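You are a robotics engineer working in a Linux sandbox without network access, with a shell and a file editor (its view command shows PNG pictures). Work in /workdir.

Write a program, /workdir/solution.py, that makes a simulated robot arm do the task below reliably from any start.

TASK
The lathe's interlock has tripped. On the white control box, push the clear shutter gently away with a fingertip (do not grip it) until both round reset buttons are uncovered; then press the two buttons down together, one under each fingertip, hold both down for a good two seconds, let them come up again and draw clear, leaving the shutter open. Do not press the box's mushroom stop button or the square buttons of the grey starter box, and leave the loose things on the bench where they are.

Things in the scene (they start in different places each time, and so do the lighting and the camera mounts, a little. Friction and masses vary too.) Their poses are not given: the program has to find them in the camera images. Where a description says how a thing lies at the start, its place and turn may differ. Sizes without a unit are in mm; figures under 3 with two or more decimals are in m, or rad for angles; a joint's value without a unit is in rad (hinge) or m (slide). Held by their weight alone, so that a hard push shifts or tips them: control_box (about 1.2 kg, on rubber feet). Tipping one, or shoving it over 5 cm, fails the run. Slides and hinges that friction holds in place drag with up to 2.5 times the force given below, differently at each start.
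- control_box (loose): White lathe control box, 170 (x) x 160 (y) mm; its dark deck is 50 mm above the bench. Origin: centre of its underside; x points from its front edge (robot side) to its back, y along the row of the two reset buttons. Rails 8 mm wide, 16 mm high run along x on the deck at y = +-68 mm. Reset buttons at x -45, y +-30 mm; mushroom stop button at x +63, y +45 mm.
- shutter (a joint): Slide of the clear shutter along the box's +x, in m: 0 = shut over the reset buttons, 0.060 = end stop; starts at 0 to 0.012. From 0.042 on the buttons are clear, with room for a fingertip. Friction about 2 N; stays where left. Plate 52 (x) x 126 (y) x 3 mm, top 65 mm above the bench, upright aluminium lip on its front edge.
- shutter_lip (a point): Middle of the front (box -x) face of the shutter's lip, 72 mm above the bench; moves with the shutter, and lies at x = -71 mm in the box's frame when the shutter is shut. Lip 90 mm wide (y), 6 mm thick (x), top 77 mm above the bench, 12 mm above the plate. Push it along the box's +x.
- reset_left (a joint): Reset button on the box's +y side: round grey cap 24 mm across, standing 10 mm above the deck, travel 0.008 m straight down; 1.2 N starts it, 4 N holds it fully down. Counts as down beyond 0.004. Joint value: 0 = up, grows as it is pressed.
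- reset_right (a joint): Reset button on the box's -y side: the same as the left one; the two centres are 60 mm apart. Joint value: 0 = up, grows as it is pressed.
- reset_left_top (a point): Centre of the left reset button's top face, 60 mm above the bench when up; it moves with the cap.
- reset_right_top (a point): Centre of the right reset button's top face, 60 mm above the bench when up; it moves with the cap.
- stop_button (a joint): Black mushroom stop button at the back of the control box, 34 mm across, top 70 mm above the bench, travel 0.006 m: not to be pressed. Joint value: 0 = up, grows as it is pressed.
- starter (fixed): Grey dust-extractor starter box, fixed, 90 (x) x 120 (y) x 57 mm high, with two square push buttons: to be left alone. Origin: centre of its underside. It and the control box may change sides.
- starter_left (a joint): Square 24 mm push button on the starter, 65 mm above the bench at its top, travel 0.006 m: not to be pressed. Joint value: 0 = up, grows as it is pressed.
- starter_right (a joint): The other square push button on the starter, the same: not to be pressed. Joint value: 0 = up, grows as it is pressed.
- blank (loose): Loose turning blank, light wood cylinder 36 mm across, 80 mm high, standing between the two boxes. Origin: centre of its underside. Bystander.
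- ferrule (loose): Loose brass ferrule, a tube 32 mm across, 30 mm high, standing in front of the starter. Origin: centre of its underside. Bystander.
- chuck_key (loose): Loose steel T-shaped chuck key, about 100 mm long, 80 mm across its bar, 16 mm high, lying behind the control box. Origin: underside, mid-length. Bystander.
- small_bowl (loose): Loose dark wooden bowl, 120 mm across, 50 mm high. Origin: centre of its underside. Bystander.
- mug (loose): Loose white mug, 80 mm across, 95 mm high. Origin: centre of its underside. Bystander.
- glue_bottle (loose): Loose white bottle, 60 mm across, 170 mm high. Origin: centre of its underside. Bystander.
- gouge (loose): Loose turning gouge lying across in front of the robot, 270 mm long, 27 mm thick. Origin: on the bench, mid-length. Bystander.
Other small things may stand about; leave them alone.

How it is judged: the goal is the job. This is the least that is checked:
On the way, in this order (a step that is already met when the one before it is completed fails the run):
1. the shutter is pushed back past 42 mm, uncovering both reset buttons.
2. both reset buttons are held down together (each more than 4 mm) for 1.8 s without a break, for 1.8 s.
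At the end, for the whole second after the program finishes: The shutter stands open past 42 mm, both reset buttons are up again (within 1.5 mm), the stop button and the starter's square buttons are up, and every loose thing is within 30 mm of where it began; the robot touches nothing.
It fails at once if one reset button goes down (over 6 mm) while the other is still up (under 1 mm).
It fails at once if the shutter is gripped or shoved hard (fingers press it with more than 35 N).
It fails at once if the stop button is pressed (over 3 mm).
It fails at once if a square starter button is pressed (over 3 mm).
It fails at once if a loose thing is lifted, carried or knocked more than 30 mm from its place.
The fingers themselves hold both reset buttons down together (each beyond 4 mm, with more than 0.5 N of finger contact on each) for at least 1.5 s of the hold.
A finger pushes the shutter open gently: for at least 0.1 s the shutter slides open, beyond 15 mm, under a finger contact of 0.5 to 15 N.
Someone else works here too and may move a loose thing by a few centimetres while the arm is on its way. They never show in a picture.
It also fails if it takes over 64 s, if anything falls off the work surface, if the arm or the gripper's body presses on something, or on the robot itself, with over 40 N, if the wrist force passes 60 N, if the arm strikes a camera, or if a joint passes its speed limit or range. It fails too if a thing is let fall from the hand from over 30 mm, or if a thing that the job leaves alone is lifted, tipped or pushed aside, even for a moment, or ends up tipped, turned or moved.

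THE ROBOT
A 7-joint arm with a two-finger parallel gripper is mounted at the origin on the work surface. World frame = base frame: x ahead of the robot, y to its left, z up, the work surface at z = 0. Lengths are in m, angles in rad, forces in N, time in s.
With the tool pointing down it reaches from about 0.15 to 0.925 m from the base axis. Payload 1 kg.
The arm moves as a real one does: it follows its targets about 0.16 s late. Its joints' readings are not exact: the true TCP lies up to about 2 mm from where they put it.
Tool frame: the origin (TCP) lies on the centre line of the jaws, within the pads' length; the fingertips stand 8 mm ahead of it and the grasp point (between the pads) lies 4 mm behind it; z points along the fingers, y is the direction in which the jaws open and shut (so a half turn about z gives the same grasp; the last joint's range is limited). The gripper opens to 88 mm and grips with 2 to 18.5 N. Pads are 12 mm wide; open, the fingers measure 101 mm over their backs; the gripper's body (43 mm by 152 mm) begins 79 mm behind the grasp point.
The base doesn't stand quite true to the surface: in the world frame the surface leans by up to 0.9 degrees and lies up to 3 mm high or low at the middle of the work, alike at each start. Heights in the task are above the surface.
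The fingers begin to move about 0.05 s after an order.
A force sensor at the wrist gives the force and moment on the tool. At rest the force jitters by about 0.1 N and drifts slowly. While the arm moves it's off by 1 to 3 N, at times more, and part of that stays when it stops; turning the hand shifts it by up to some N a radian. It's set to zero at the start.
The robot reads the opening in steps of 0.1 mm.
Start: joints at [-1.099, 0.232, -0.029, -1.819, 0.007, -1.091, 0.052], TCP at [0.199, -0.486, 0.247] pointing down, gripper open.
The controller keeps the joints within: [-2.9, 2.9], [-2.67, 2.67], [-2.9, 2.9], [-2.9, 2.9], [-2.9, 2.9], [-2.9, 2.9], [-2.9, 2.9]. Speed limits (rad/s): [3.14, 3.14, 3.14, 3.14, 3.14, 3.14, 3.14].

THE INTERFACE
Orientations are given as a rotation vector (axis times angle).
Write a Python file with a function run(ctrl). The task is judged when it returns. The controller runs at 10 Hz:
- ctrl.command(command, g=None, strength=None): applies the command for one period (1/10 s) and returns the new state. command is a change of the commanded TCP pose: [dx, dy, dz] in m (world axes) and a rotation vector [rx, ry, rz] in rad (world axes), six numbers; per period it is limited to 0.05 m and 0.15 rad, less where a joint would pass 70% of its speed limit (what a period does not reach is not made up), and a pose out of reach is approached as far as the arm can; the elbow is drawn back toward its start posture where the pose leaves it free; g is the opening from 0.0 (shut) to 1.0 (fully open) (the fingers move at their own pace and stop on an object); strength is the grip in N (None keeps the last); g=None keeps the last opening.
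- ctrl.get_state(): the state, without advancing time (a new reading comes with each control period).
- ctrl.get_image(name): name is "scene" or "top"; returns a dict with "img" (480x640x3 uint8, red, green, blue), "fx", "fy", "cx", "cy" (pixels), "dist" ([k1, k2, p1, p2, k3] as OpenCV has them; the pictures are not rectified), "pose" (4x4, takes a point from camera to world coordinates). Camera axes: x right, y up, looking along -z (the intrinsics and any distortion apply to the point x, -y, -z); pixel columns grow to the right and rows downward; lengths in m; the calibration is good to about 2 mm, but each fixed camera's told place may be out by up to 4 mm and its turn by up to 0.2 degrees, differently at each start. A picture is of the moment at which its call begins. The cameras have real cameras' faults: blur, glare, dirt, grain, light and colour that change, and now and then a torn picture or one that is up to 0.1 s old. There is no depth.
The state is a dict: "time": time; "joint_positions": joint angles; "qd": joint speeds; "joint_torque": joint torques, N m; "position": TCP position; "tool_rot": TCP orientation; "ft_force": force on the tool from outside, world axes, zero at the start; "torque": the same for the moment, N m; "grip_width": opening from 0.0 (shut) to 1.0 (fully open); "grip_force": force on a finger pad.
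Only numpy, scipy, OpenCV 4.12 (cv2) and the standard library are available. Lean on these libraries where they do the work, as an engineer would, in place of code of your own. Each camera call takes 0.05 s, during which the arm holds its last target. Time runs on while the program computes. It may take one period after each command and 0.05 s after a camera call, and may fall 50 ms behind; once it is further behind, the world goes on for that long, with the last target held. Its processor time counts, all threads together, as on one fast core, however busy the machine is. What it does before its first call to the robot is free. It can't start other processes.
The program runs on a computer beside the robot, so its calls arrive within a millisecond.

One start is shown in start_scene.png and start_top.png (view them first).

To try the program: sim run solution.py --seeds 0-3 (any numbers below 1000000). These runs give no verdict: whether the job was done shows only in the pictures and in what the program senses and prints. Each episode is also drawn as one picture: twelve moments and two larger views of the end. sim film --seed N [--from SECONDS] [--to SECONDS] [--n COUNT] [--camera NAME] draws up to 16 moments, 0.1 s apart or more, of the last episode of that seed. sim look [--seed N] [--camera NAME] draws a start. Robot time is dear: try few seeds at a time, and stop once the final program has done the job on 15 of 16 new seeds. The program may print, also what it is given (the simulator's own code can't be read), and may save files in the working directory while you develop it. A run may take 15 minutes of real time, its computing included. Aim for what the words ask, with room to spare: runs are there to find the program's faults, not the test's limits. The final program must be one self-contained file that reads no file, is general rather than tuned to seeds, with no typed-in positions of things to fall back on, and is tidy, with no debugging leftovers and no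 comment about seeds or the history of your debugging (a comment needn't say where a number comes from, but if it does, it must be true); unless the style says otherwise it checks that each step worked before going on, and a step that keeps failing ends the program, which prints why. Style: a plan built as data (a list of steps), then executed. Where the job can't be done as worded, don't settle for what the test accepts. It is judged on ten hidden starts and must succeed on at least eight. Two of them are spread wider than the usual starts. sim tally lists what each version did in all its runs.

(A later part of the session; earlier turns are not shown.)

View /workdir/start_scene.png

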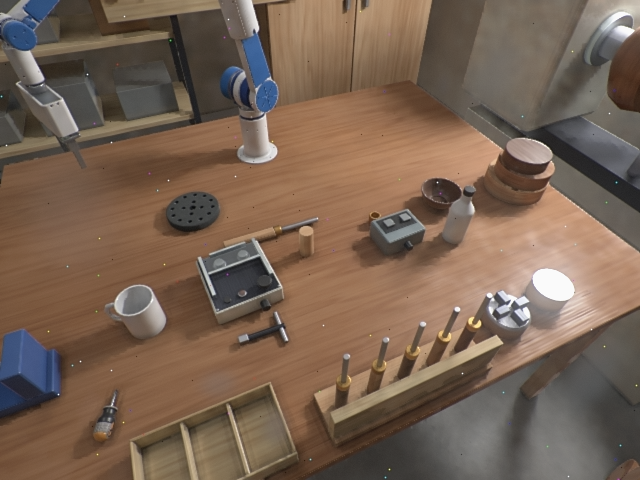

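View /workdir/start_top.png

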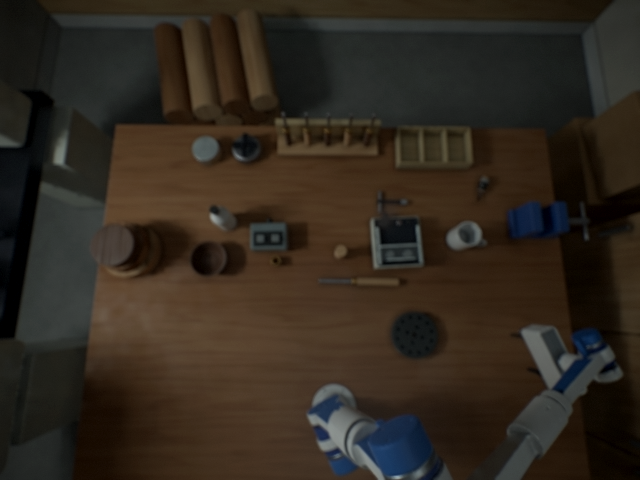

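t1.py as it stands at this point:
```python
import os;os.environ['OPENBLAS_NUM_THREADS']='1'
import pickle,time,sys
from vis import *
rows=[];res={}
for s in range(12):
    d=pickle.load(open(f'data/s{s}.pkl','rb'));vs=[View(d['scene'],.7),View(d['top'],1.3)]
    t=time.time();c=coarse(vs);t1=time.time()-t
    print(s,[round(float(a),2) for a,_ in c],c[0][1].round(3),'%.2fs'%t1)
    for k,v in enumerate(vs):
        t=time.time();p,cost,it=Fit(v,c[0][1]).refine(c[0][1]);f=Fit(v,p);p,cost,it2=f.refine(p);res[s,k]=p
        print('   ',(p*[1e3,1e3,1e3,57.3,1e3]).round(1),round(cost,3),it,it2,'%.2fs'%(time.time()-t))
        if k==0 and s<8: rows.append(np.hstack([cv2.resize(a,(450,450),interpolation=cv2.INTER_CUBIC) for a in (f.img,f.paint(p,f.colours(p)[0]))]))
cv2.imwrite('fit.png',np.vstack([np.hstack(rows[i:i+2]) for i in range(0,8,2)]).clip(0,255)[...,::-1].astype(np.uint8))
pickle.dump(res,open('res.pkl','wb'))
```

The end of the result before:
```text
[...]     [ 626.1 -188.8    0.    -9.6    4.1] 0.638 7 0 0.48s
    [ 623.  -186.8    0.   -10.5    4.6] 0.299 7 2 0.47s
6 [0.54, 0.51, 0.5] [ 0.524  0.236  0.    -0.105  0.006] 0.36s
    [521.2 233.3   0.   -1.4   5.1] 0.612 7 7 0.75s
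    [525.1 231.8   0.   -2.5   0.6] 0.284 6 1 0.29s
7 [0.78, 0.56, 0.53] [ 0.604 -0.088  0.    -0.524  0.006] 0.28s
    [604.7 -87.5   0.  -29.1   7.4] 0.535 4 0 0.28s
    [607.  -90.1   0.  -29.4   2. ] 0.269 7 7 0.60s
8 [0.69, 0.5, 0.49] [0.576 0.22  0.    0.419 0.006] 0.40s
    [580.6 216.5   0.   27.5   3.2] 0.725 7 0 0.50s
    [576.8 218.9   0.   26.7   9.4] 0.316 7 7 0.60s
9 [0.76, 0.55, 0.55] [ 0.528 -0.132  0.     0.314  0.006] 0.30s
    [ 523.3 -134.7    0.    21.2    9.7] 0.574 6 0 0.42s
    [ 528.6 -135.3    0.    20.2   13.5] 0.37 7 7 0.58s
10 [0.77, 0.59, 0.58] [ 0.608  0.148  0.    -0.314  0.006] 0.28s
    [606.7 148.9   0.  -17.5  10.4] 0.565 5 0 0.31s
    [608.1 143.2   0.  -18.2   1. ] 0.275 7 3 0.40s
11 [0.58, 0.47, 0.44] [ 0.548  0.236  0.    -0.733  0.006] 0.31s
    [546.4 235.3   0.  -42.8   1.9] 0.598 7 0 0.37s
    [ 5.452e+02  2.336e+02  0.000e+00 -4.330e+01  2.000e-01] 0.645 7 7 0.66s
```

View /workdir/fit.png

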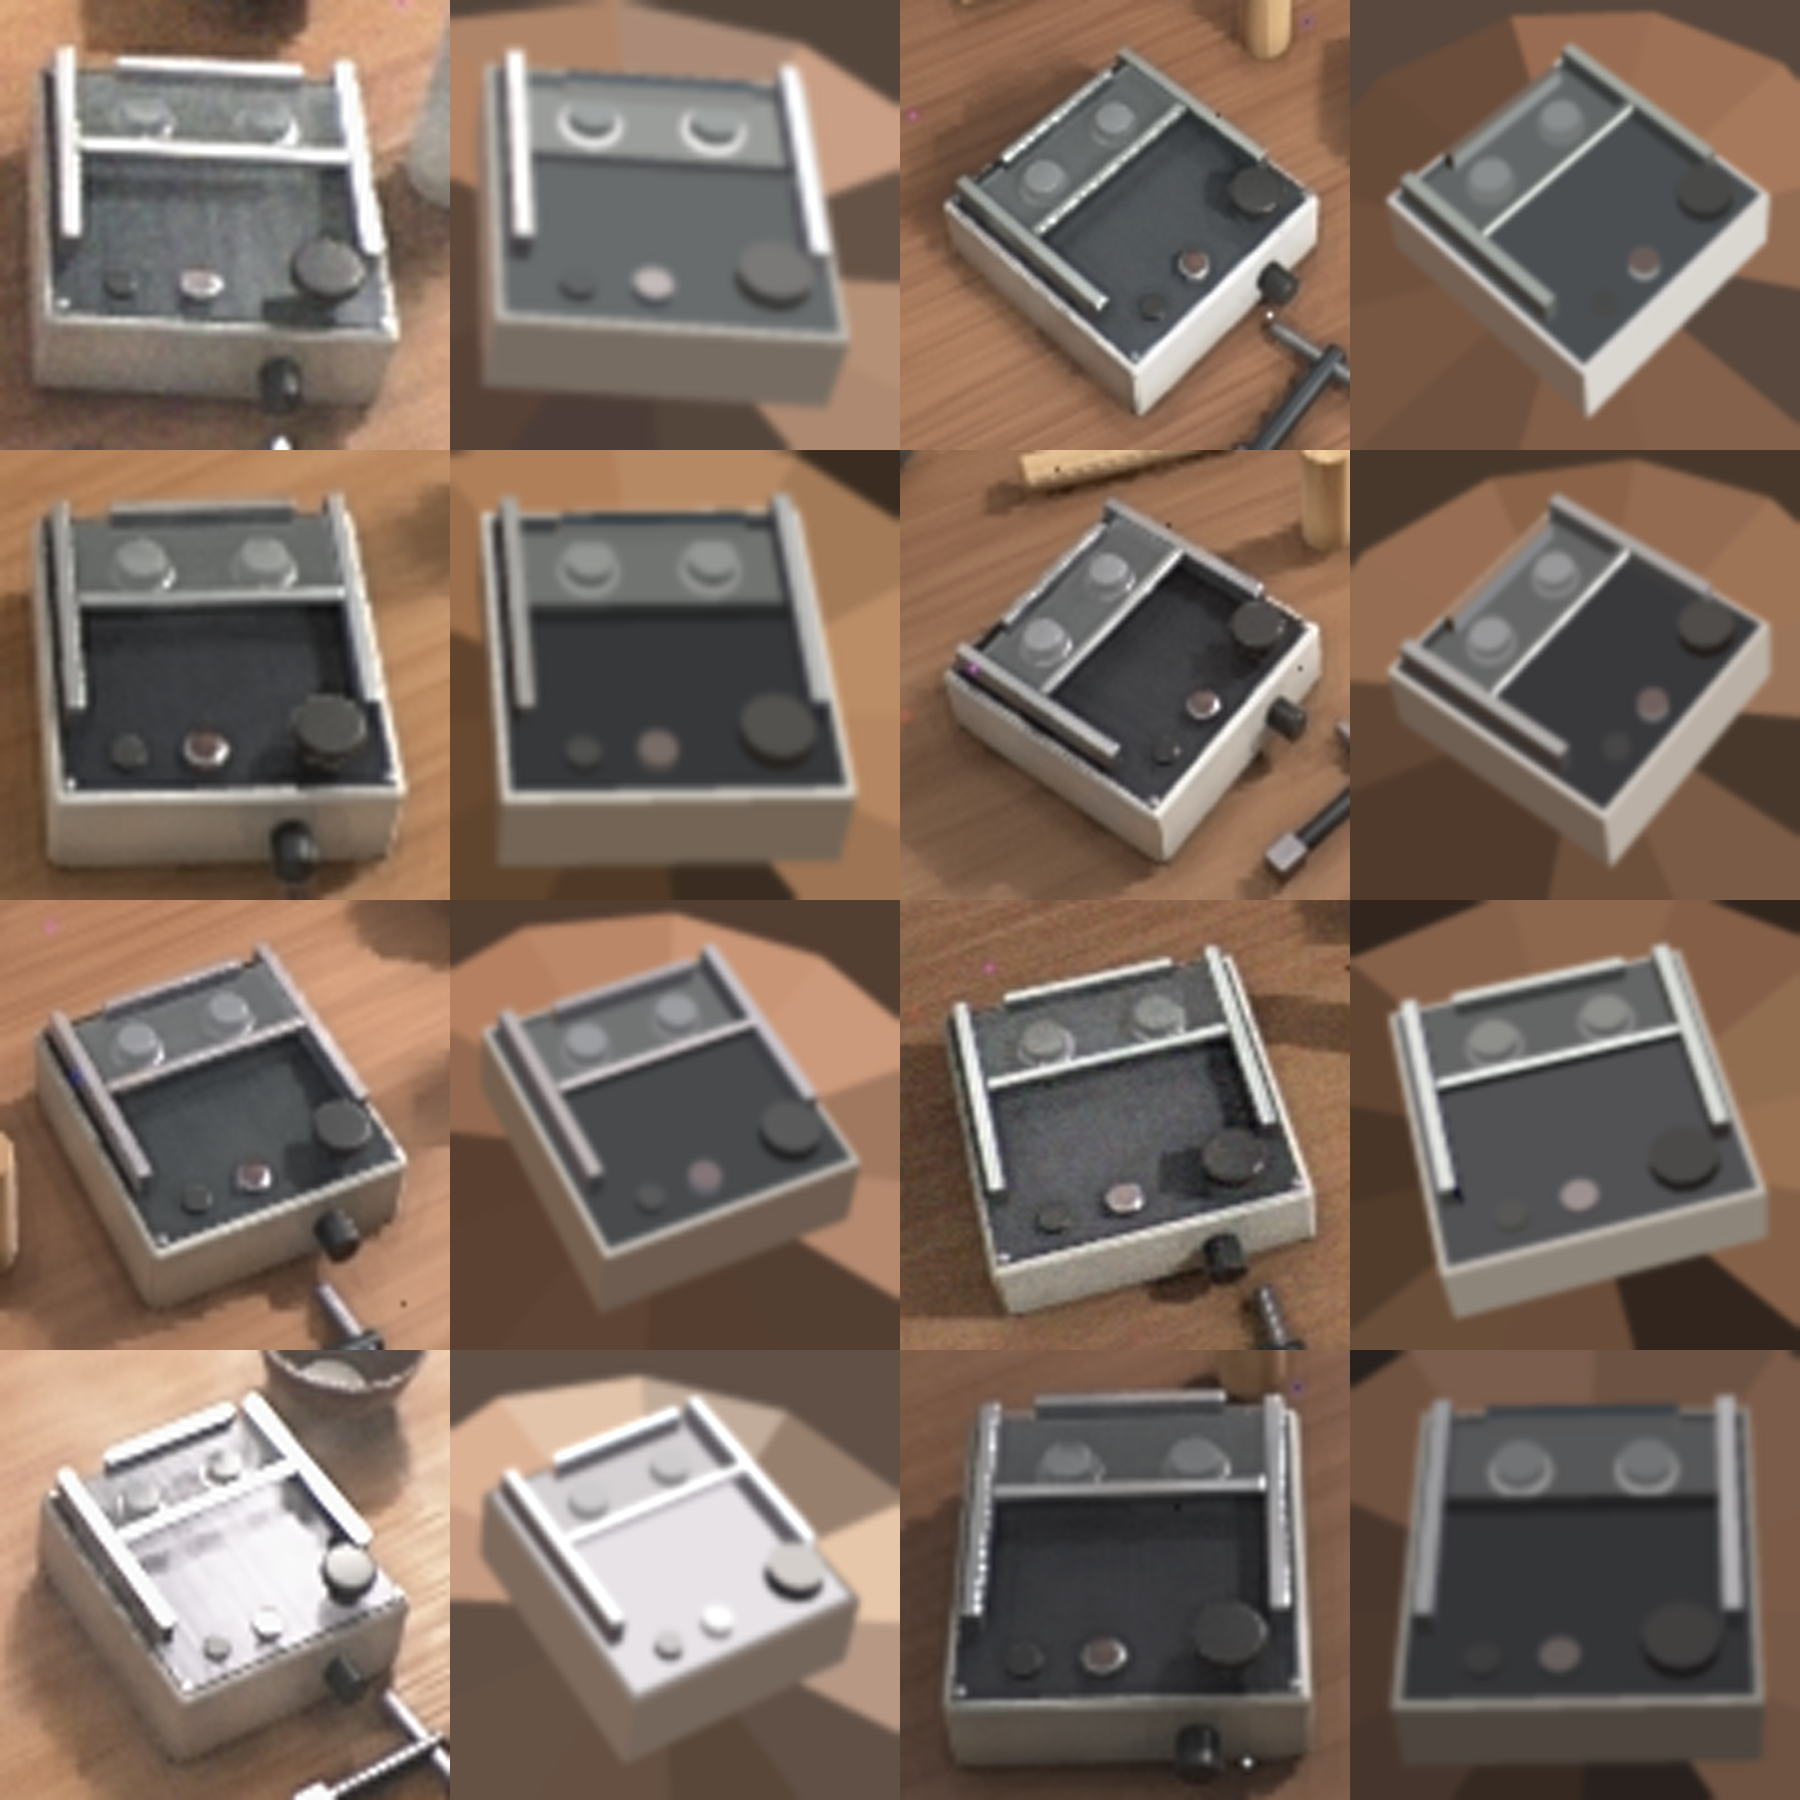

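```bash
cd /workdir; cat > vis.py <<'E'
import cv2, numpy as np
from scipy.spatial.transform import Rotation
cv2.setNumThreads(1)
G=dict(rail0=-.078,rail1=.047,deckx=.081,decky=.076,bar0=-.024,bar1=-.019,barz=.066,foot=.003,rim=.049,lampx=.063,lampy=-.008,lampr=.009,lampz=.056,
 glandy=.028,glandz=.025,glandl=.018,glandr=.008,collar=.015,collarz=.053,stop0=.061,bx=.085,by=.08,railw=.004,lipx=-.071,lipt=.006,ch=.003,railz=.066)
def prism(o,z0,z1):
    return np.c_[o,np.full(len(o),z0)],np.c_[o,np.full(len(o),z1)]
def cuboid(x0,x1,y0,y1,z0,z1):
    return prism(np.array([[x0,y0],[x1,y0],[x1,y1],[x0,y1]]),z0,z1)
def cylinder(x,y,r,z0,z1):
    a=np.linspace(0,2*np.pi,12,endpoint=False)
    return prism(np.c_[x+r*np.cos(a),y+r*np.sin(a)],z0,z1)
def to_world(pose,p):
    return p@Rotation.from_euler('z',pose[3]).as_matrix().T+pose[:3]
class View:
    def __init__(s,frames,blur):
        f=frames[0]; s.blur=blur
        s.img=np.median([g['img'] for g in frames],0).astype(np.float32)
        s.K=np.array([[f['fx'],0,f['cx']],[0,f['fy'],f['cy']],[0,0,1]]);s.dist=np.asarray(f['dist'],float)
        T=np.asarray(f['pose']);s.eye=T[:3,3];R=(T[:3,:3]*[1,-1,-1]).T
        s.rvec=cv2.Rodrigues(R)[0];s.tvec=-R@s.eye
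    def project(s,p):
        return cv2.projectPoints(np.ascontiguousarray(p,float).reshape(-1,3),s.rvec,s.tvec,s.K,s.dist)[0].reshape(-1,2)
CELL=.004
def bandpass(a): return cv2.GaussianBlur(a,(0,0),1)-cv2.GaussianBlur(a,(0,0),4)
def plan_template(yaw,slide):
    n=61;c=(np.arange(n*3)-(n*3-1)/2)*CELL/3
    X,Y=np.meshgrid(c,c,indexing='ij')
    x=X*np.cos(yaw)+Y*np.sin(yaw);y=np.abs(-X*np.sin(yaw)+Y*np.cos(yaw))
    body=(abs(x)<.085)&(y<.08)
    g=np.where(body,.8,.45)
    g[(abs(x)<.079)&(y<.074)]=.1
    g[(x>-.071+slide)&(x<-.019+slide)&(y<.063)]=.45
    g[(abs(x+.021-slide)<.004)&(y<.063)]=.7
    g[(abs(x+.068-slide)<.004)&(y<.045)]=.7
    g[(x>-.078)&(x<.047)&(abs(y-.068)<.005)]=.7
    g,b=[cv2.resize(a.astype(np.float32),(n,n),interpolation=cv2.INTER_AREA) for a in (g,~body)]
    return bandpass(g),b
def coarse(views):
    xs=np.arange(.1,1.,CELL);ys=np.arange(-.6,.6,CELL)
    X,Y=np.meshgrid(xs,ys,indexing='ij');P=np.stack([X,Y,np.full_like(X,.056)],-1)
    maps=[]
    for v in views:
        uv=v.project(P).reshape(*X.shape,2).astype(np.float32)
        im=cv2.remap(v.img,uv,None,cv2.INTER_LINEAR,borderMode=cv2.BORDER_REPLICATE)
        maps.append((bandpass(im.mean(2)),cv2.GaussianBlur((im[...,0]-im[...,2])/(im.sum(2)+20),(0,0),1)))
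    yaws=np.radians(np.arange(-90,91,5));sc=[]
    for yaw in yaws:
        t=plan_template(yaw,.006)
        sc.append(sum(w*cv2.matchTemplate(m,k,cv2.TM_CCOEFF_NORMED) for mm in maps for m,k,w in zip(mm,t,(.7,.3)))/len(maps))
    sc=np.array(sc);out=[]
    for _ in range(3):
        k,i,j=np.unravel_index(sc.argmax(),sc.shape)
        out.append((sc[k,i,j],np.array([xs[i+30],ys[j+30],0,yaws[k],.006])))
        sc[max(k-5,0):k+6,max(i-12,0):i+13,max(j-12,0):j+13]=-1
    return out
(RIM,WX,WY,DECK,MT,MX,MY,CAP,CAPS,BLACK,LAMP,GLAND,GLASS,GCAP,GCAPS,NL)=range(12,28)
UNDER=np.full(256,GLASS,np.uint8);UNDER[CAP]=GCAP;UNDER[CAPS]=GCAPS
SS=4
def parts(s,eye):
    g=G;side=1 if eye[1]>0 else -1;metal=(MT,MY,MX)
    rail=lambda y:(cuboid(g['rail0'],g['rail1'],y-g['railw'],y+g['railw'],.05,g['railz']),metal)
    out=[(cuboid(-g['bx'],g['bx'],-g['by'],g['by'],g['foot'],g['rim']),(RIM,WY,WX)),(cuboid(-g['deckx'],g['deckx'],-g['decky'],g['decky'],.05,.05),(DECK,)*3),
      (cylinder(g['lampx'],g['lampy'],g['lampr'],.05,g['lampz']),(LAMP,)*3),rail(-side*.068)]
    if eye[0]>.085: out.append((cuboid(.085,.085+g['glandl'],g['glandy']-g['glandr'],g['glandy']+g['glandr'],g['glandz']-g['glandr'],g['glandz']+g['glandr']),(GLAND,)*3))
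    for y in(-.03,.03): out+=[(cylinder(-.045,y,g['collar'],.05,g['collarz']),(CAPS,)*3),(cylinder(-.045,y,.012,g['collarz'],.06),(CAP,CAPS,CAPS))]
    out+=[(cuboid(g['lipx']+s,g['lipx']+.052+s,-.063,.063,.065,.065),(-1,)*3),
     (cuboid(g['bar0']+s,g['bar1']+s,-.063,.063,.062,g['barz']),metal),(cuboid(g['lipx']+s,g['lipx']+g['lipt']+s,-.045,.045,.065,.077),metal),rail(side*.068),(cylinder(.063,.045,.017,g['stop0'],.07),(BLACK,)*3)]
    return out
def render(v,pose,org,shape):
    lab=np.zeros((shape[0]*SS,shape[1]*SS),np.uint8)
    R=Rotation.from_euler('z',pose[3]).as_matrix();eye=(v.eye-pose[:3])@R
    faces=[]
    a=np.linspace(0,2*np.pi,13)
    rim=np.c_[.25*np.cos(a),.25*np.sin(a),0*a]
    for i in range(12): faces.append((i,np.array([[0,0,0],rim[i],rim[i+1]])))
    for (b,t),l in parts(pose[4],eye):
        n=len(b)
        if t[0,2]>b[0,2]:
          for i in range(n):
            j=(i+1)%n;e=b[j]-b[i];d=eye-b[i]
            if e[1]*d[0]-e[0]*d[1]>0: faces.append((l[1+i%2],np.array([b[i],b[j],t[j],t[i]])))
        faces.append((l[0],t))
    uv=v.project(np.vstack([f for _,f in faces])@R.T+pose[:3])
    uv=np.round((((uv-org)+.5)*SS-.5)*16).astype(np.int32);i=0
    for l,f in faces:
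        p=uv[i:i+len(f)];i+=len(f)
        if l>=0: cv2.fillConvexPoly(lab,p,l,shift=4)
        else:
            m=np.zeros_like(lab);cv2.fillConvexPoly(m,p,1,shift=4);m=m>0
            lab[m]=UNDER[lab[m]]
    return lab
class Fit:
    def __init__(s,v,pose,extra=0):
        s.v=v;s.blur=np.hypot(v.blur,extra)
        c=np.vstack(cuboid(-.095,.095,-.09,.09,0,.075));uv=v.project(to_world(pose,c))
        s.org=np.maximum(np.floor(uv.min(0)).astype(int)-2,0);hi=np.ceil(uv.max(0)).astype(int)+3
        s.img=v.img[s.org[1]:hi[1],s.org[0]:hi[0]];s.shape=s.img.shape[:2]
        if extra:s.img=cv2.GaussianBlur(s.img,(0,0),extra)
        m=np.zeros(s.shape,np.uint8);cv2.fillConvexPoly(m,cv2.convexHull(np.round(uv-s.org).astype(np.int32)),1)
        s.mask=m>0;s.y=s.img[s.mask]
        h,w=s.shape
        s.idx=(np.arange(h*w).reshape(h,w).repeat(SS,0).repeat(SS,1)*NL).ravel()
    def cover(s,pose):
        lab=render(s.v,pose,s.org,s.shape)
        A=np.bincount(s.idx+lab.ravel(),minlength=s.mask.size*NL).astype(np.float32).reshape(*s.shape,NL)/SS**2
        return cv2.GaussianBlur(A,(0,0),s.blur)[s.mask]
    def paint(s,pose,col):
        lab=render(s.v,pose,s.org,s.shape)
        lut=np.zeros((256,1,3),np.float32);lut[:NL,0]=col
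        im=cv2.resize(cv2.LUT(cv2.merge([lab]*3),lut),s.shape[::-1],interpolation=cv2.INTER_AREA)
        return cv2.GaussianBlur(im,(0,0),s.blur)
    def colours(s,pose):
        A=s.cover(pose);w=np.ones(len(A),np.float32);sc=.6*np.linalg.norm(s.y.std(0));mean=s.y.mean(0)
        for _ in range(2):
            Aw=A*w[:,None]
            col=np.linalg.solve(Aw.T@A+.3*np.eye(NL),Aw.T@(s.y-mean))+mean
            r=s.y-A@col.astype(np.float32);e=(r**2).sum(1)/sc**2;w=1/(1+e)
        return col,r,w,np.log1p(e).mean(),A
    def refine(s,pose,n=8,free=[0,1,3,4]):
        pose=pose.copy();st=[.001,.001,0,.012,.001];m=len(free)
        for it in range(n):
            col,r,w,cost,A=s.colours(pose)
            J=[]
            for k in free:
                d=np.zeros(5);d[k]=st[k]
                j=(s.paint(pose+d,col)-s.paint(pose-d,col))[s.mask]/2
                J.append(j)
            Aw=A*w[:,None]
            J=np.concatenate(J,1);J=J-A@np.linalg.solve(Aw.T@A+.3*np.eye(NL),Aw.T@J).astype(np.float32)
            J=(J.reshape(-1,m,3)*np.sqrt(w)[:,None,None]).transpose(0,2,1).reshape(-1,m)
            d=np.linalg.lstsq(J,(r*np.sqrt(w)[:,None]).ravel(),rcond=None)[0]*1.3
            pose[free]+=np.clip(d,-4,4)*np.array(st)[free]
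            if abs(d).max()<.15:break
        return pose,cost,it
def fit(v,p):
    p,_,i1=Fit(v,p,1.5).refine(p,6,[0,1,3]);f=Fit(v,p)
    ss=np.arange(0,.061,.004);p[4]=ss[np.argmin([f.colours(np.r_[p[:4],x])[3] for x in ss])]
    p,c,i2=f.refine(p,10)
    return p,c,f,(i1,i2)
E
cat > t1.py <<'E'
import os;os.environ['OPENBLAS_NUM_THREADS']='1'
import pickle,time,sys
from vis import *
np.set_printoptions(suppress=True)
if os.path.exists('G.pkl'):G.update(pickle.load(open('G.pkl','rb')))
rows=[];res={}
for s in range(12):
    d=pickle.load(open(f'data/s{s}.pkl','rb'));vs=[View(d['scene'],.7),View(d['top'],1.3)]
    t=time.time();c=coarse(vs);t1=time.time()-t
    print(s,[round(float(a),2) for a,_ in c],c[0][1].round(3),'%.2fs'%t1)
    for k,v in enumerate(vs):
        t=time.time();p,cost,f,it=fit(v,c[0][1]);res[s,k]=p
        print('   ',(p*[1e3,1e3,1e3,57.3,1e3]).round(1),round(cost,3),it,'%.2fs'%(time.time()-t))
        if k==0 and s<8: rows.append(np.hstack([cv2.resize(a,(450,450),interpolation=cv2.INTER_CUBIC) for a in (f.img,f.paint(p,f.colours(p)[0]))]))
cv2.imwrite('fit.png',np.vstack([np.hstack(rows[i:i+2]) for i in range(0,8,2)]).clip(0,255)[...,::-1].astype(np.uint8))
pickle.dump(res,open('res.pkl','wb'))
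E
python3 t1.py
cat > cal.py <<'E'
import os;os.environ['OPENBLAS_NUM_THREADS']='1'
import pickle
from vis import *
res=pickle.load(open('res.pkl','rb'))
F=[];P=[]
for s in range(12):
    d=pickle.load(open(f'data/s{s}.pkl','rb'));F.append(Fit(View(d['scene'],.7),res[s,0]));P.append(res[s,0])
cost=lambda:np.mean([f.colours(p)[3] for f,p in zip(F,P)])
for step in (.002,.001,.001,.0005,.0005):
    best=cost()
    for k in G:
        if k in('ch','lipx','lipt','railz','railw','bx','by'):continue
        for sg in(1,-1):
            while 1:
                G[k]+=sg*step;c=cost()
                if c<best-1e-5:best=c
                else:G[k]-=sg*step;break
    P=[f.refine(p)[0] for f,p in zip(F,P)]
    print(best,{k:round(v*1e3,1) for k,v in G.items()},flush=True)
pickle.dump(G,open('G.pkl','wb'))
for cam,k in(('scene',0),('top',1)):
  for b in(.4,.55,.7,.9,1.1,1.3,1.6):
    print(cam,b,np.mean([Fit(View(pickle.load(open(f'data/s{s}.pkl','rb'))[cam],b),res[s,k]).refine(res[s,k],3)[1] for s in range(12)]))
E
python3 cal.py; python3 t1.py
```

View /workdir/fit.png

```text
0 [0.55, 0.4, 0.33] [ 0.576  0.264  0.    -0.611  0.006] 1.19s
    [561.3 266.9   0.  -31.3   7.7] 0.379 (5, 3) 0.86s
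    [575.6 262.2   0.  -31.2   8.3] 0.306 (5, 9) 1.11s
1 [0.6, 0.37, 0.32] [ 0.616 -0.104  0.     0.349  0.006] 0.90s
    [ 617.  -112.9    0.    18.8    8.6] 0.208 (5, 3) 1.07s
    [ 608.6 -105.6    0.    18.6   12.6] 0.329 (5, 9) 0.96s
2 [0.69, 0.42, 0.34] [ 0.62   0.132  0.    -0.436  0.006] 0.61s
    [612.7 133.8   0.  -26.3   6.3] 0.199 (3, 2) 0.58s
    [622.5 130.6   0.  -27.1   5.2] 0.124 (5, 9) 0.99s
3 [0.65, 0.36, 0.31] [ 0.544 -0.14   0.     0.436  0.006] 0.57s
    [ 543.7 -143.6    0.    27.7   11.3] 0.267 (5, 2) 1.02s
    [ 543.1 -145.6    0.    26.8   10.5] 0.174 (5, 4) 0.71s
4 [0.65, 0.41, 0.35] [ 0.58   0.132  0.    -0.087  0.006] 0.60s
    [576.7 132.5   0.   -4.4   6.9] 0.268 (5, 3) 0.84s
    [581.4 129.5   0.   -5.4   6.9] 0.169 (5, 3) 0.54s
5 [0.67, 0.44, 0.37] [ 0.628 -0.188  0.    -0.175  0.006] 0.54s
    [ 626.1 -189.     0.    -9.8    3.3] 0.339 (3, 4) 0.84s
    [ 623.2 -186.6    0.   -10.8    4.1] 0.178 (5, 5) 0.68s
6 [0.59, 0.42, 0.37] [ 0.52   0.236  0.    -0.087  0.006] 0.49s
    [521.4 233.6   0.   -1.4   5. ] 0.331 (5, 2) 0.63s
    [525.2 231.6   0.   -2.8   1.3] 0.138 (2, 3) 0.39s
7 [0.69, 0.48, 0.37] [ 0.604 -0.088  0.    -0.524  0.006] 0.47s
    [604.5 -87.4   0.  -28.8  -1. ] 0.26 (5, 5) 0.78s
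    [606.8 -90.5   0.  -29.5  -2.1] 0.138 (5, 9) 0.88s
8 [0.63, 0.36, 0.35] [0.576 0.22  0.    0.436 0.006] 0.53s
    [580.3 216.1   0.   27.6   9.1] 0.379 (5, 3) 0.75s
    [577.  219.1   0.   26.7   7.3] 0.182 (5, 9) 1.05s
9 [0.65, 0.36, 0.3] [ 0.532 -0.132  0.     0.349  0.006] 0.65s
    [ 522.7 -135.2    0.    21.4   14.5] 0.289 (5, 2) 0.82s
    [ 528.6 -135.6    0.    20.1   13.5] 0.2 (5, 9) 0.83s
10 [0.66, 0.42, 0.34] [ 0.608  0.148  0.    -0.349  0.006] 0.51s
    [606.3 148.7   0.  -17.5   1.9] 0.255 (3, 3) 0.69s
    [608.4 143.3   0.  -18.4   1.1] 0.131 (5, 4) 0.64s
11 [0.56, 0.37, 0.35] [ 0.548  0.24   0.    -0.785  0.006] 0.53s
    [546.3 235.4   0.  -42.9   1. ] 0.314 (5, 2) 0.47s
    [545.  234.8   0.  -44.3   1.5] 0.374 (5, 9) 0.75s
0.27599278 {'rail0': -76.0, 'rail1': 47.0, 'deckx': 81.0, 'decky': 78.0, 'bar0': -24.0, 'bar1': -19.0, 'barz': 66.0, 'foot': 7.0, 'rim': 49.0, 'lampx': 63.0, 'lampy': -8.0, 'lampr': 7.0, 'lampz': 56.0, 'glandy': 28.0, 'glandz': 23.0, 'glandl': 22.0, 'glandr': 8.0, 'collar': 39.0, 'collarz': 53.0, 'stop0': 71.0, 'bx': 85.0, 'by': 80.0, 'railw': 4.0, 'lipx': -71.0, 'lipt': 6.0, 'ch': 3.0, 'railz': 66.0}
0.26945153 {'rail0': -76.0, 'rail1': 47.0, 'deckx': 81.0, 'decky': 78.0, 'bar0': -25.0, 'bar1': -19.0, 'barz': 66.0, 'foot': 7.0, 'rim': 49.0, 'lampx': 62.0, 'lampy': -8.0, 'lampr': 8.0, 'lampz': 55.0, 'glandy': 28.0, 'glandz': 24.0, 'glandl': 22.0, 'glandr': 8.0, 'collar': 39.0, 'collarz': 54.0, 'stop0': 71.0, 'bx': 85.0, 'by': 80.0, 'railw': 4.0, 'lipx': -71.0, 'lipt': 6.0, 'ch': 3.0, 'railz': 66.0}
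0.26957998 {'rail0': -76.0, 'rail1': 47.0, 'deckx': 81.0, 'decky': 78.0, 'bar0': -25.0, 'bar1': -19.0, 'barz': 66.0, 'foot': 7.0, 'rim': 49.0, 'lampx': 62.0, 'lampy': -8.0, 'lampr': 8.0, 'lampz': 55.0, 'glandy': 28.0, 'glandz': 24.0, 'glandl': 22.0, 'glandr': 8.0, 'collar': 39.0, 'collarz': 54.0, 'stop0': 71.0, 'bx': 85.0, 'by': 80.0, 'railw': 4.0, 'lipx': -71.0, 'lipt': 6.0, 'ch': 3.0, 'railz': 66.0}
0.2683949 {'rail0': -76.0, 'rail1': 47.0, 'deckx': 81.0, 'decky': 78.0, 'bar0': -25.0, 'bar1': -19.0, 'barz': 66.0, 'foot': 7.5, 'rim': 48.5, 'lampx': 62.0, 'lampy': -8.5, 'lampr': 8.0, 'lampz': 55.0, 'glandy': 28.5, 'glandz': 23.0, 'glandl': 22.0, 'glandr': 8.0, 'collar': 39.0, 'collarz': 53.0, 'stop0': 71.0, 'bx': 85.0, 'by': 80.0, 'railw': 4.0, 'lipx': -71.0, 'lipt': 6.0, 'ch': 3.0, 'railz': 66.0}
0.26896057 {'rail0': -75.5, 'rail1': 47.0, 'deckx': 81.0, 'decky': 77.5, 'bar0': -25.0, 'bar1': -19.0, 'barz': 66.0, 'foot': 7.5, 'rim': 48.0, 'lampx': 62.0, 'lampy': -8.5, 'lampr': 8.0, 'lampz': 55.0, 'glandy': 28.5, 'glandz': 23.0, 'glandl': 22.0, 'glandr': 8.0, 'collar': 38.0, 'collarz': 53.0, 'stop0': 71.0, 'bx': 85.0, 'by': 80.0, 'railw': 4.0, 'lipx': -71.0, 'lipt': 6.0, 'ch': 3.0, 'railz': 66.0}
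scene 0.4 0.2792838
scene 0.55 0.26840526
scene 0.7 0.26954564
scene 0.9 0.27924335
scene 1.1 0.29225454
scene 1.3 0.30785945
scene 1.6 0.33301315
top 0.4 0.36794445
top 0.55 0.32593158
top 0.7 0.28858247
top 0.9 0.2517529
top 1.1 0.22455461
top 1.3 0.21017899
top 1.6 0.20760058
0 [0.55, 0.4, 0.33] [ 0.576  0.264  0.    -0.611  0.006] 0.66s
    [561.2 267.3   0.  -31.    8.3] 0.362 (5, 3) 0.70s
    [576.  261.9   0.  -31.3   7.1] 0.298 (5, 9) 0.97s
1 [0.6, 0.37, 0.32] [ 0.616 -0.104  0.     0.349  0.006] 0.48s
    [ 617.5 -112.2    0.    18.7    8.2] 0.187 (3, 3) 0.57s
    [ 610.2 -105.9    0.    18.5   10. ] 0.295 (5, 9) 0.55s
2 [0.69, 0.42, 0.34] [ 0.62   0.132  0.    -0.436  0.006] 0.35s
    [612.8 134.4   0.  -26.1   6.6] 0.195 (3, 2) 0.36s
    [622.3 131.    0.  -27.3   4.9] 0.147 (5, 2) 0.35s
3 [0.65, 0.36, 0.31] [ 0.544 -0.14   0.     0.436  0.006] 0.34s
    [ 544.4 -143.     0.    27.7   10.6] 0.24 (5, 2) 0.53s
    [ 543.2 -145.5    0.    26.8    9.8] 0.167 (5, 5) 0.49s
4 [0.65, 0.41, 0.35] [ 0.58   0.132  0.    -0.087  0.006] 0.57s
    [576.7 132.8   0.   -4.3   7.1] 0.23 (2, 4) 0.67s
    [581.6 130.2   0.   -5.2   6.6] 0.197 (5, 5) 0.54s
5 [0.67, 0.44, 0.37] [ 0.628 -0.188  0.    -0.175  0.006] 0.46s
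    [ 626.2 -189.     0.    -9.7    3.4] 0.305 (3, 2) 0.71s
    [ 623.1 -187.3    0.   -10.7    4.1] 0.173 (5, 4) 0.61s
6 [0.59, 0.42, 0.37] [ 0.52   0.236  0.    -0.087  0.006] 0.63s
    [521.1 233.4   0.   -1.3   5.4] 0.331 (5, 4) 1.10s
    [524.7 231.7   0.   -2.7   1.6] 0.144 (2, 3) 0.46s
7 [0.69, 0.48, 0.37] [ 0.604 -0.088  0.    -0.524  0.006] 0.60s
    [604.4 -87.3   0.  -28.7  -0.6] 0.242 (5, 3) 0.76s
    [606.1 -90.6   0.  -29.3  -1.5] 0.143 (5, 9) 0.74s
8 [0.63, 0.36, 0.35] [0.576 0.22  0.    0.436 0.006] 0.34s
    [580.2 216.3   0.   27.6   9.3] 0.357 (5, 3) 0.56s
    [577.  218.6   0.   27.1   7.5] 0.216 (5, 4) 0.57s
9 [0.65, 0.36, 0.3] [ 0.532 -0.132  0.     0.349  0.006] 0.47s
    [ 523.6 -134.6    0.    21.3   13.6] 0.271 (5, 2) 0.89s
    [ 529.1 -135.6    0.    20.2   12.4] 0.185 (5, 8) 0.94s
10 [0.66, 0.42, 0.34] [ 0.608  0.148  0.    -0.349  0.006] 0.60s
    [606.2 149.1   0.  -17.4   2.3] 0.229 (5, 2) 0.75s
    [607.9 143.5   0.  -18.1   1.4] 0.144 (5, 9) 1.02s
11 [0.56, 0.37, 0.35] [ 0.548  0.24   0.    -0.785  0.006] 0.59s
    [546.3 235.8   0.  -42.6   1.2] 0.288 (5, 3) 0.77s
    [545.6 233.6   0.  -44.5   0.9] 0.352 (5, 9) 0.91s
```

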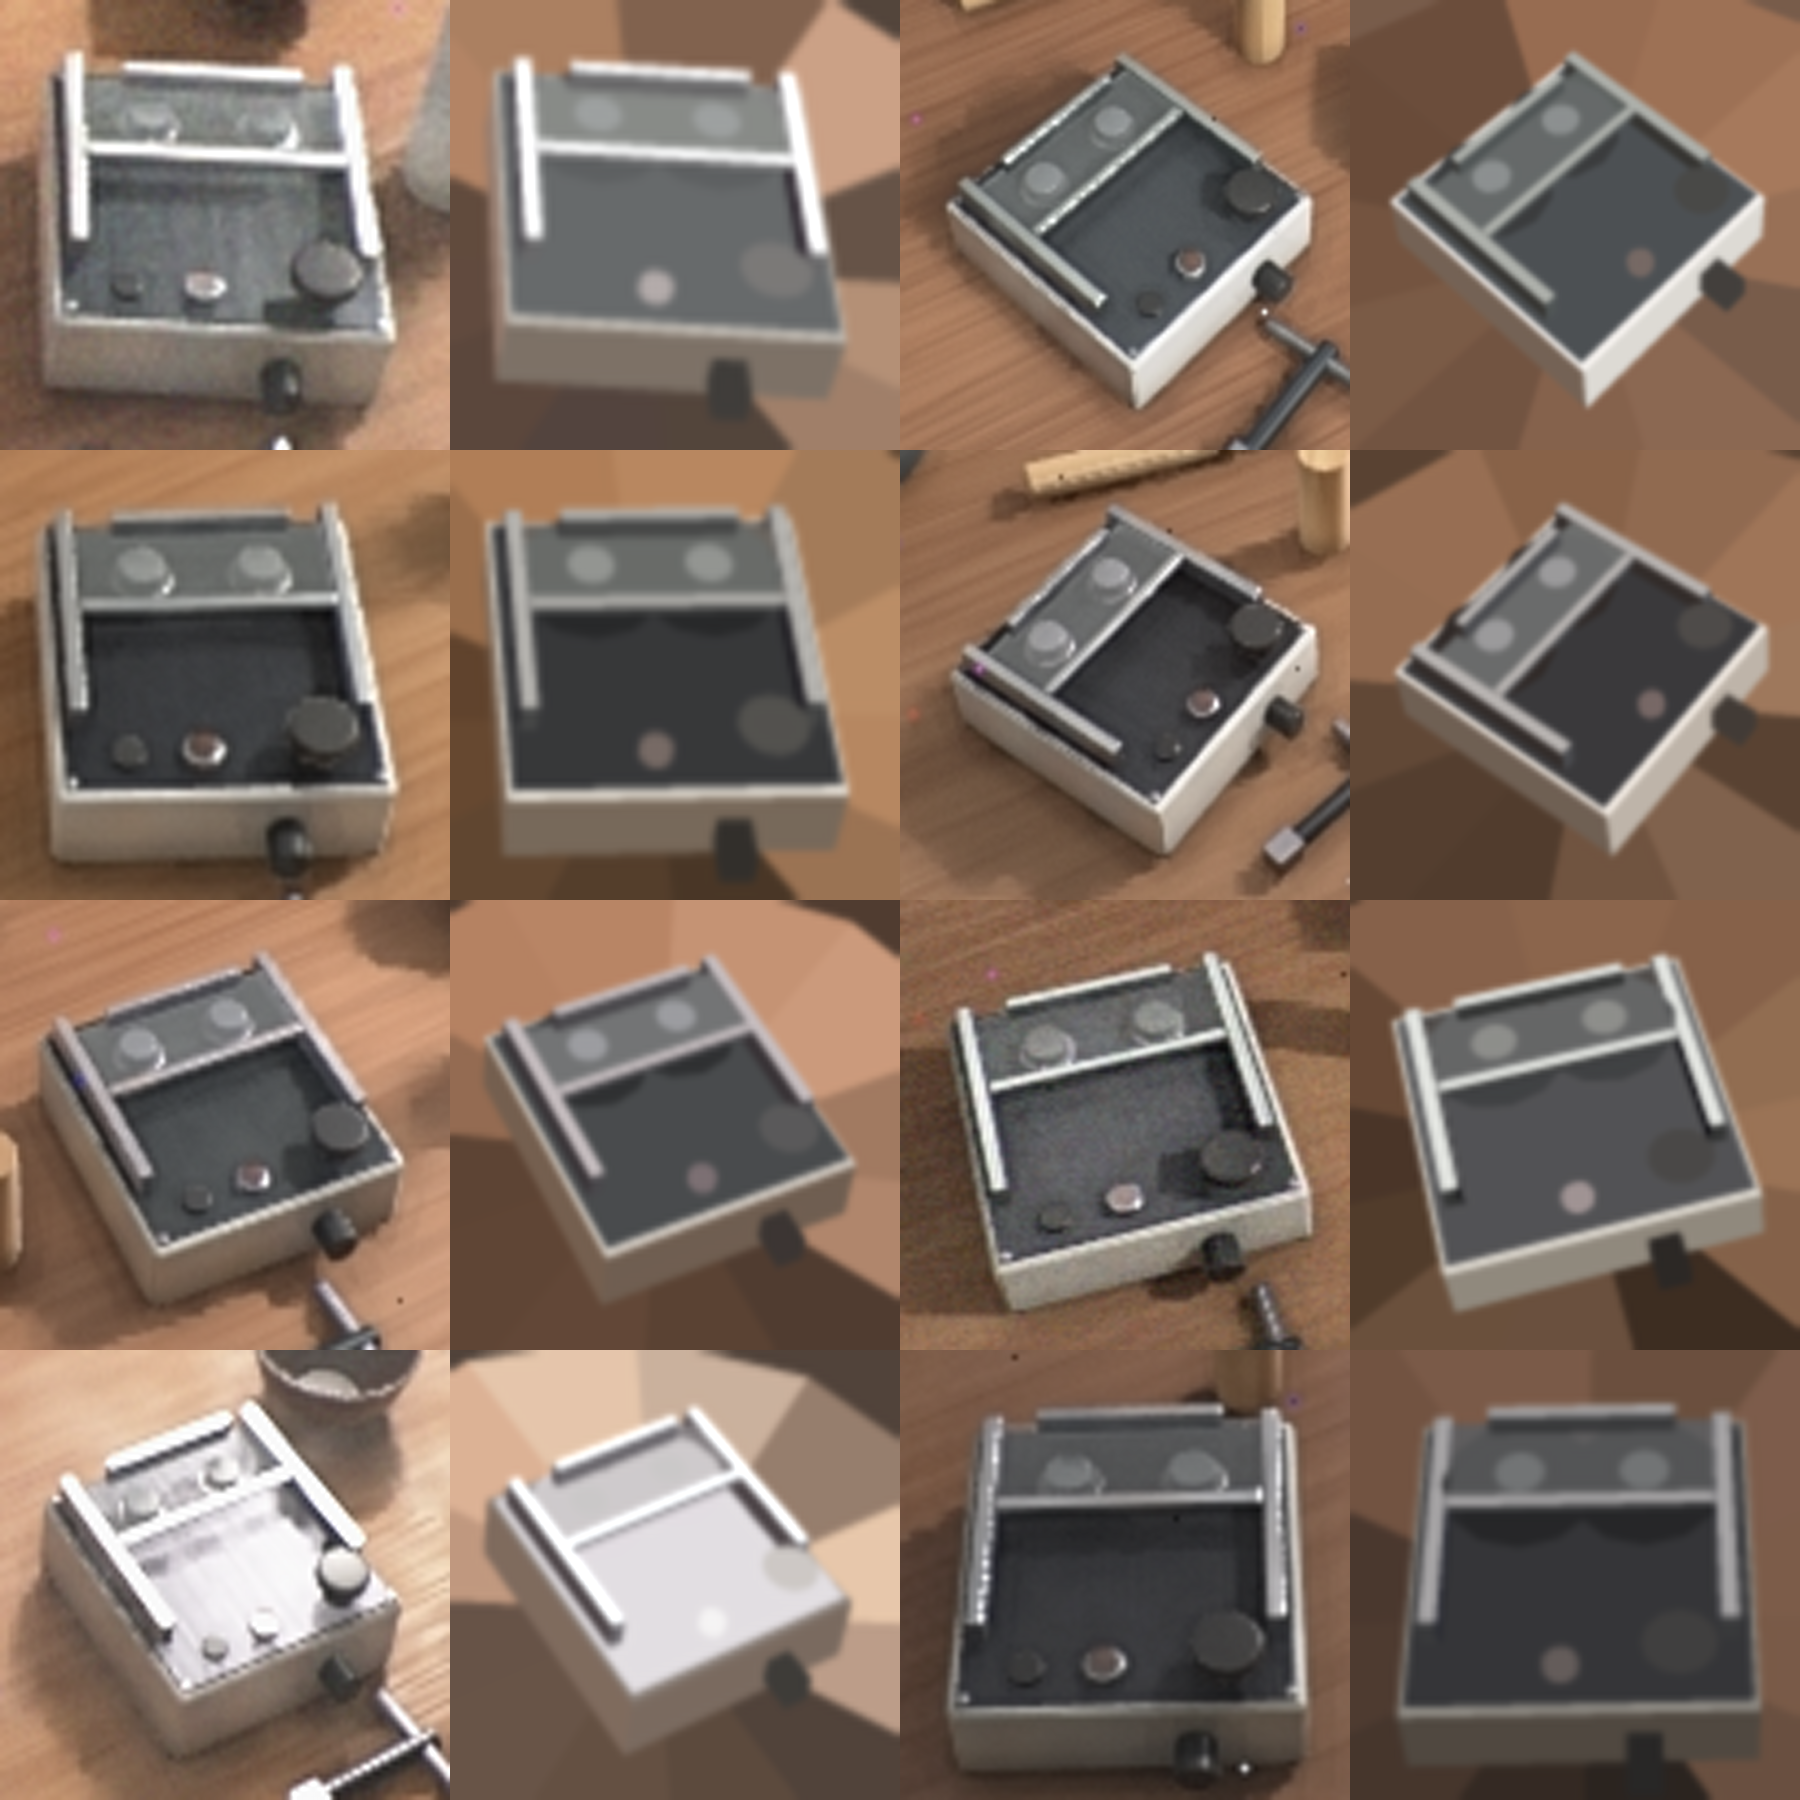

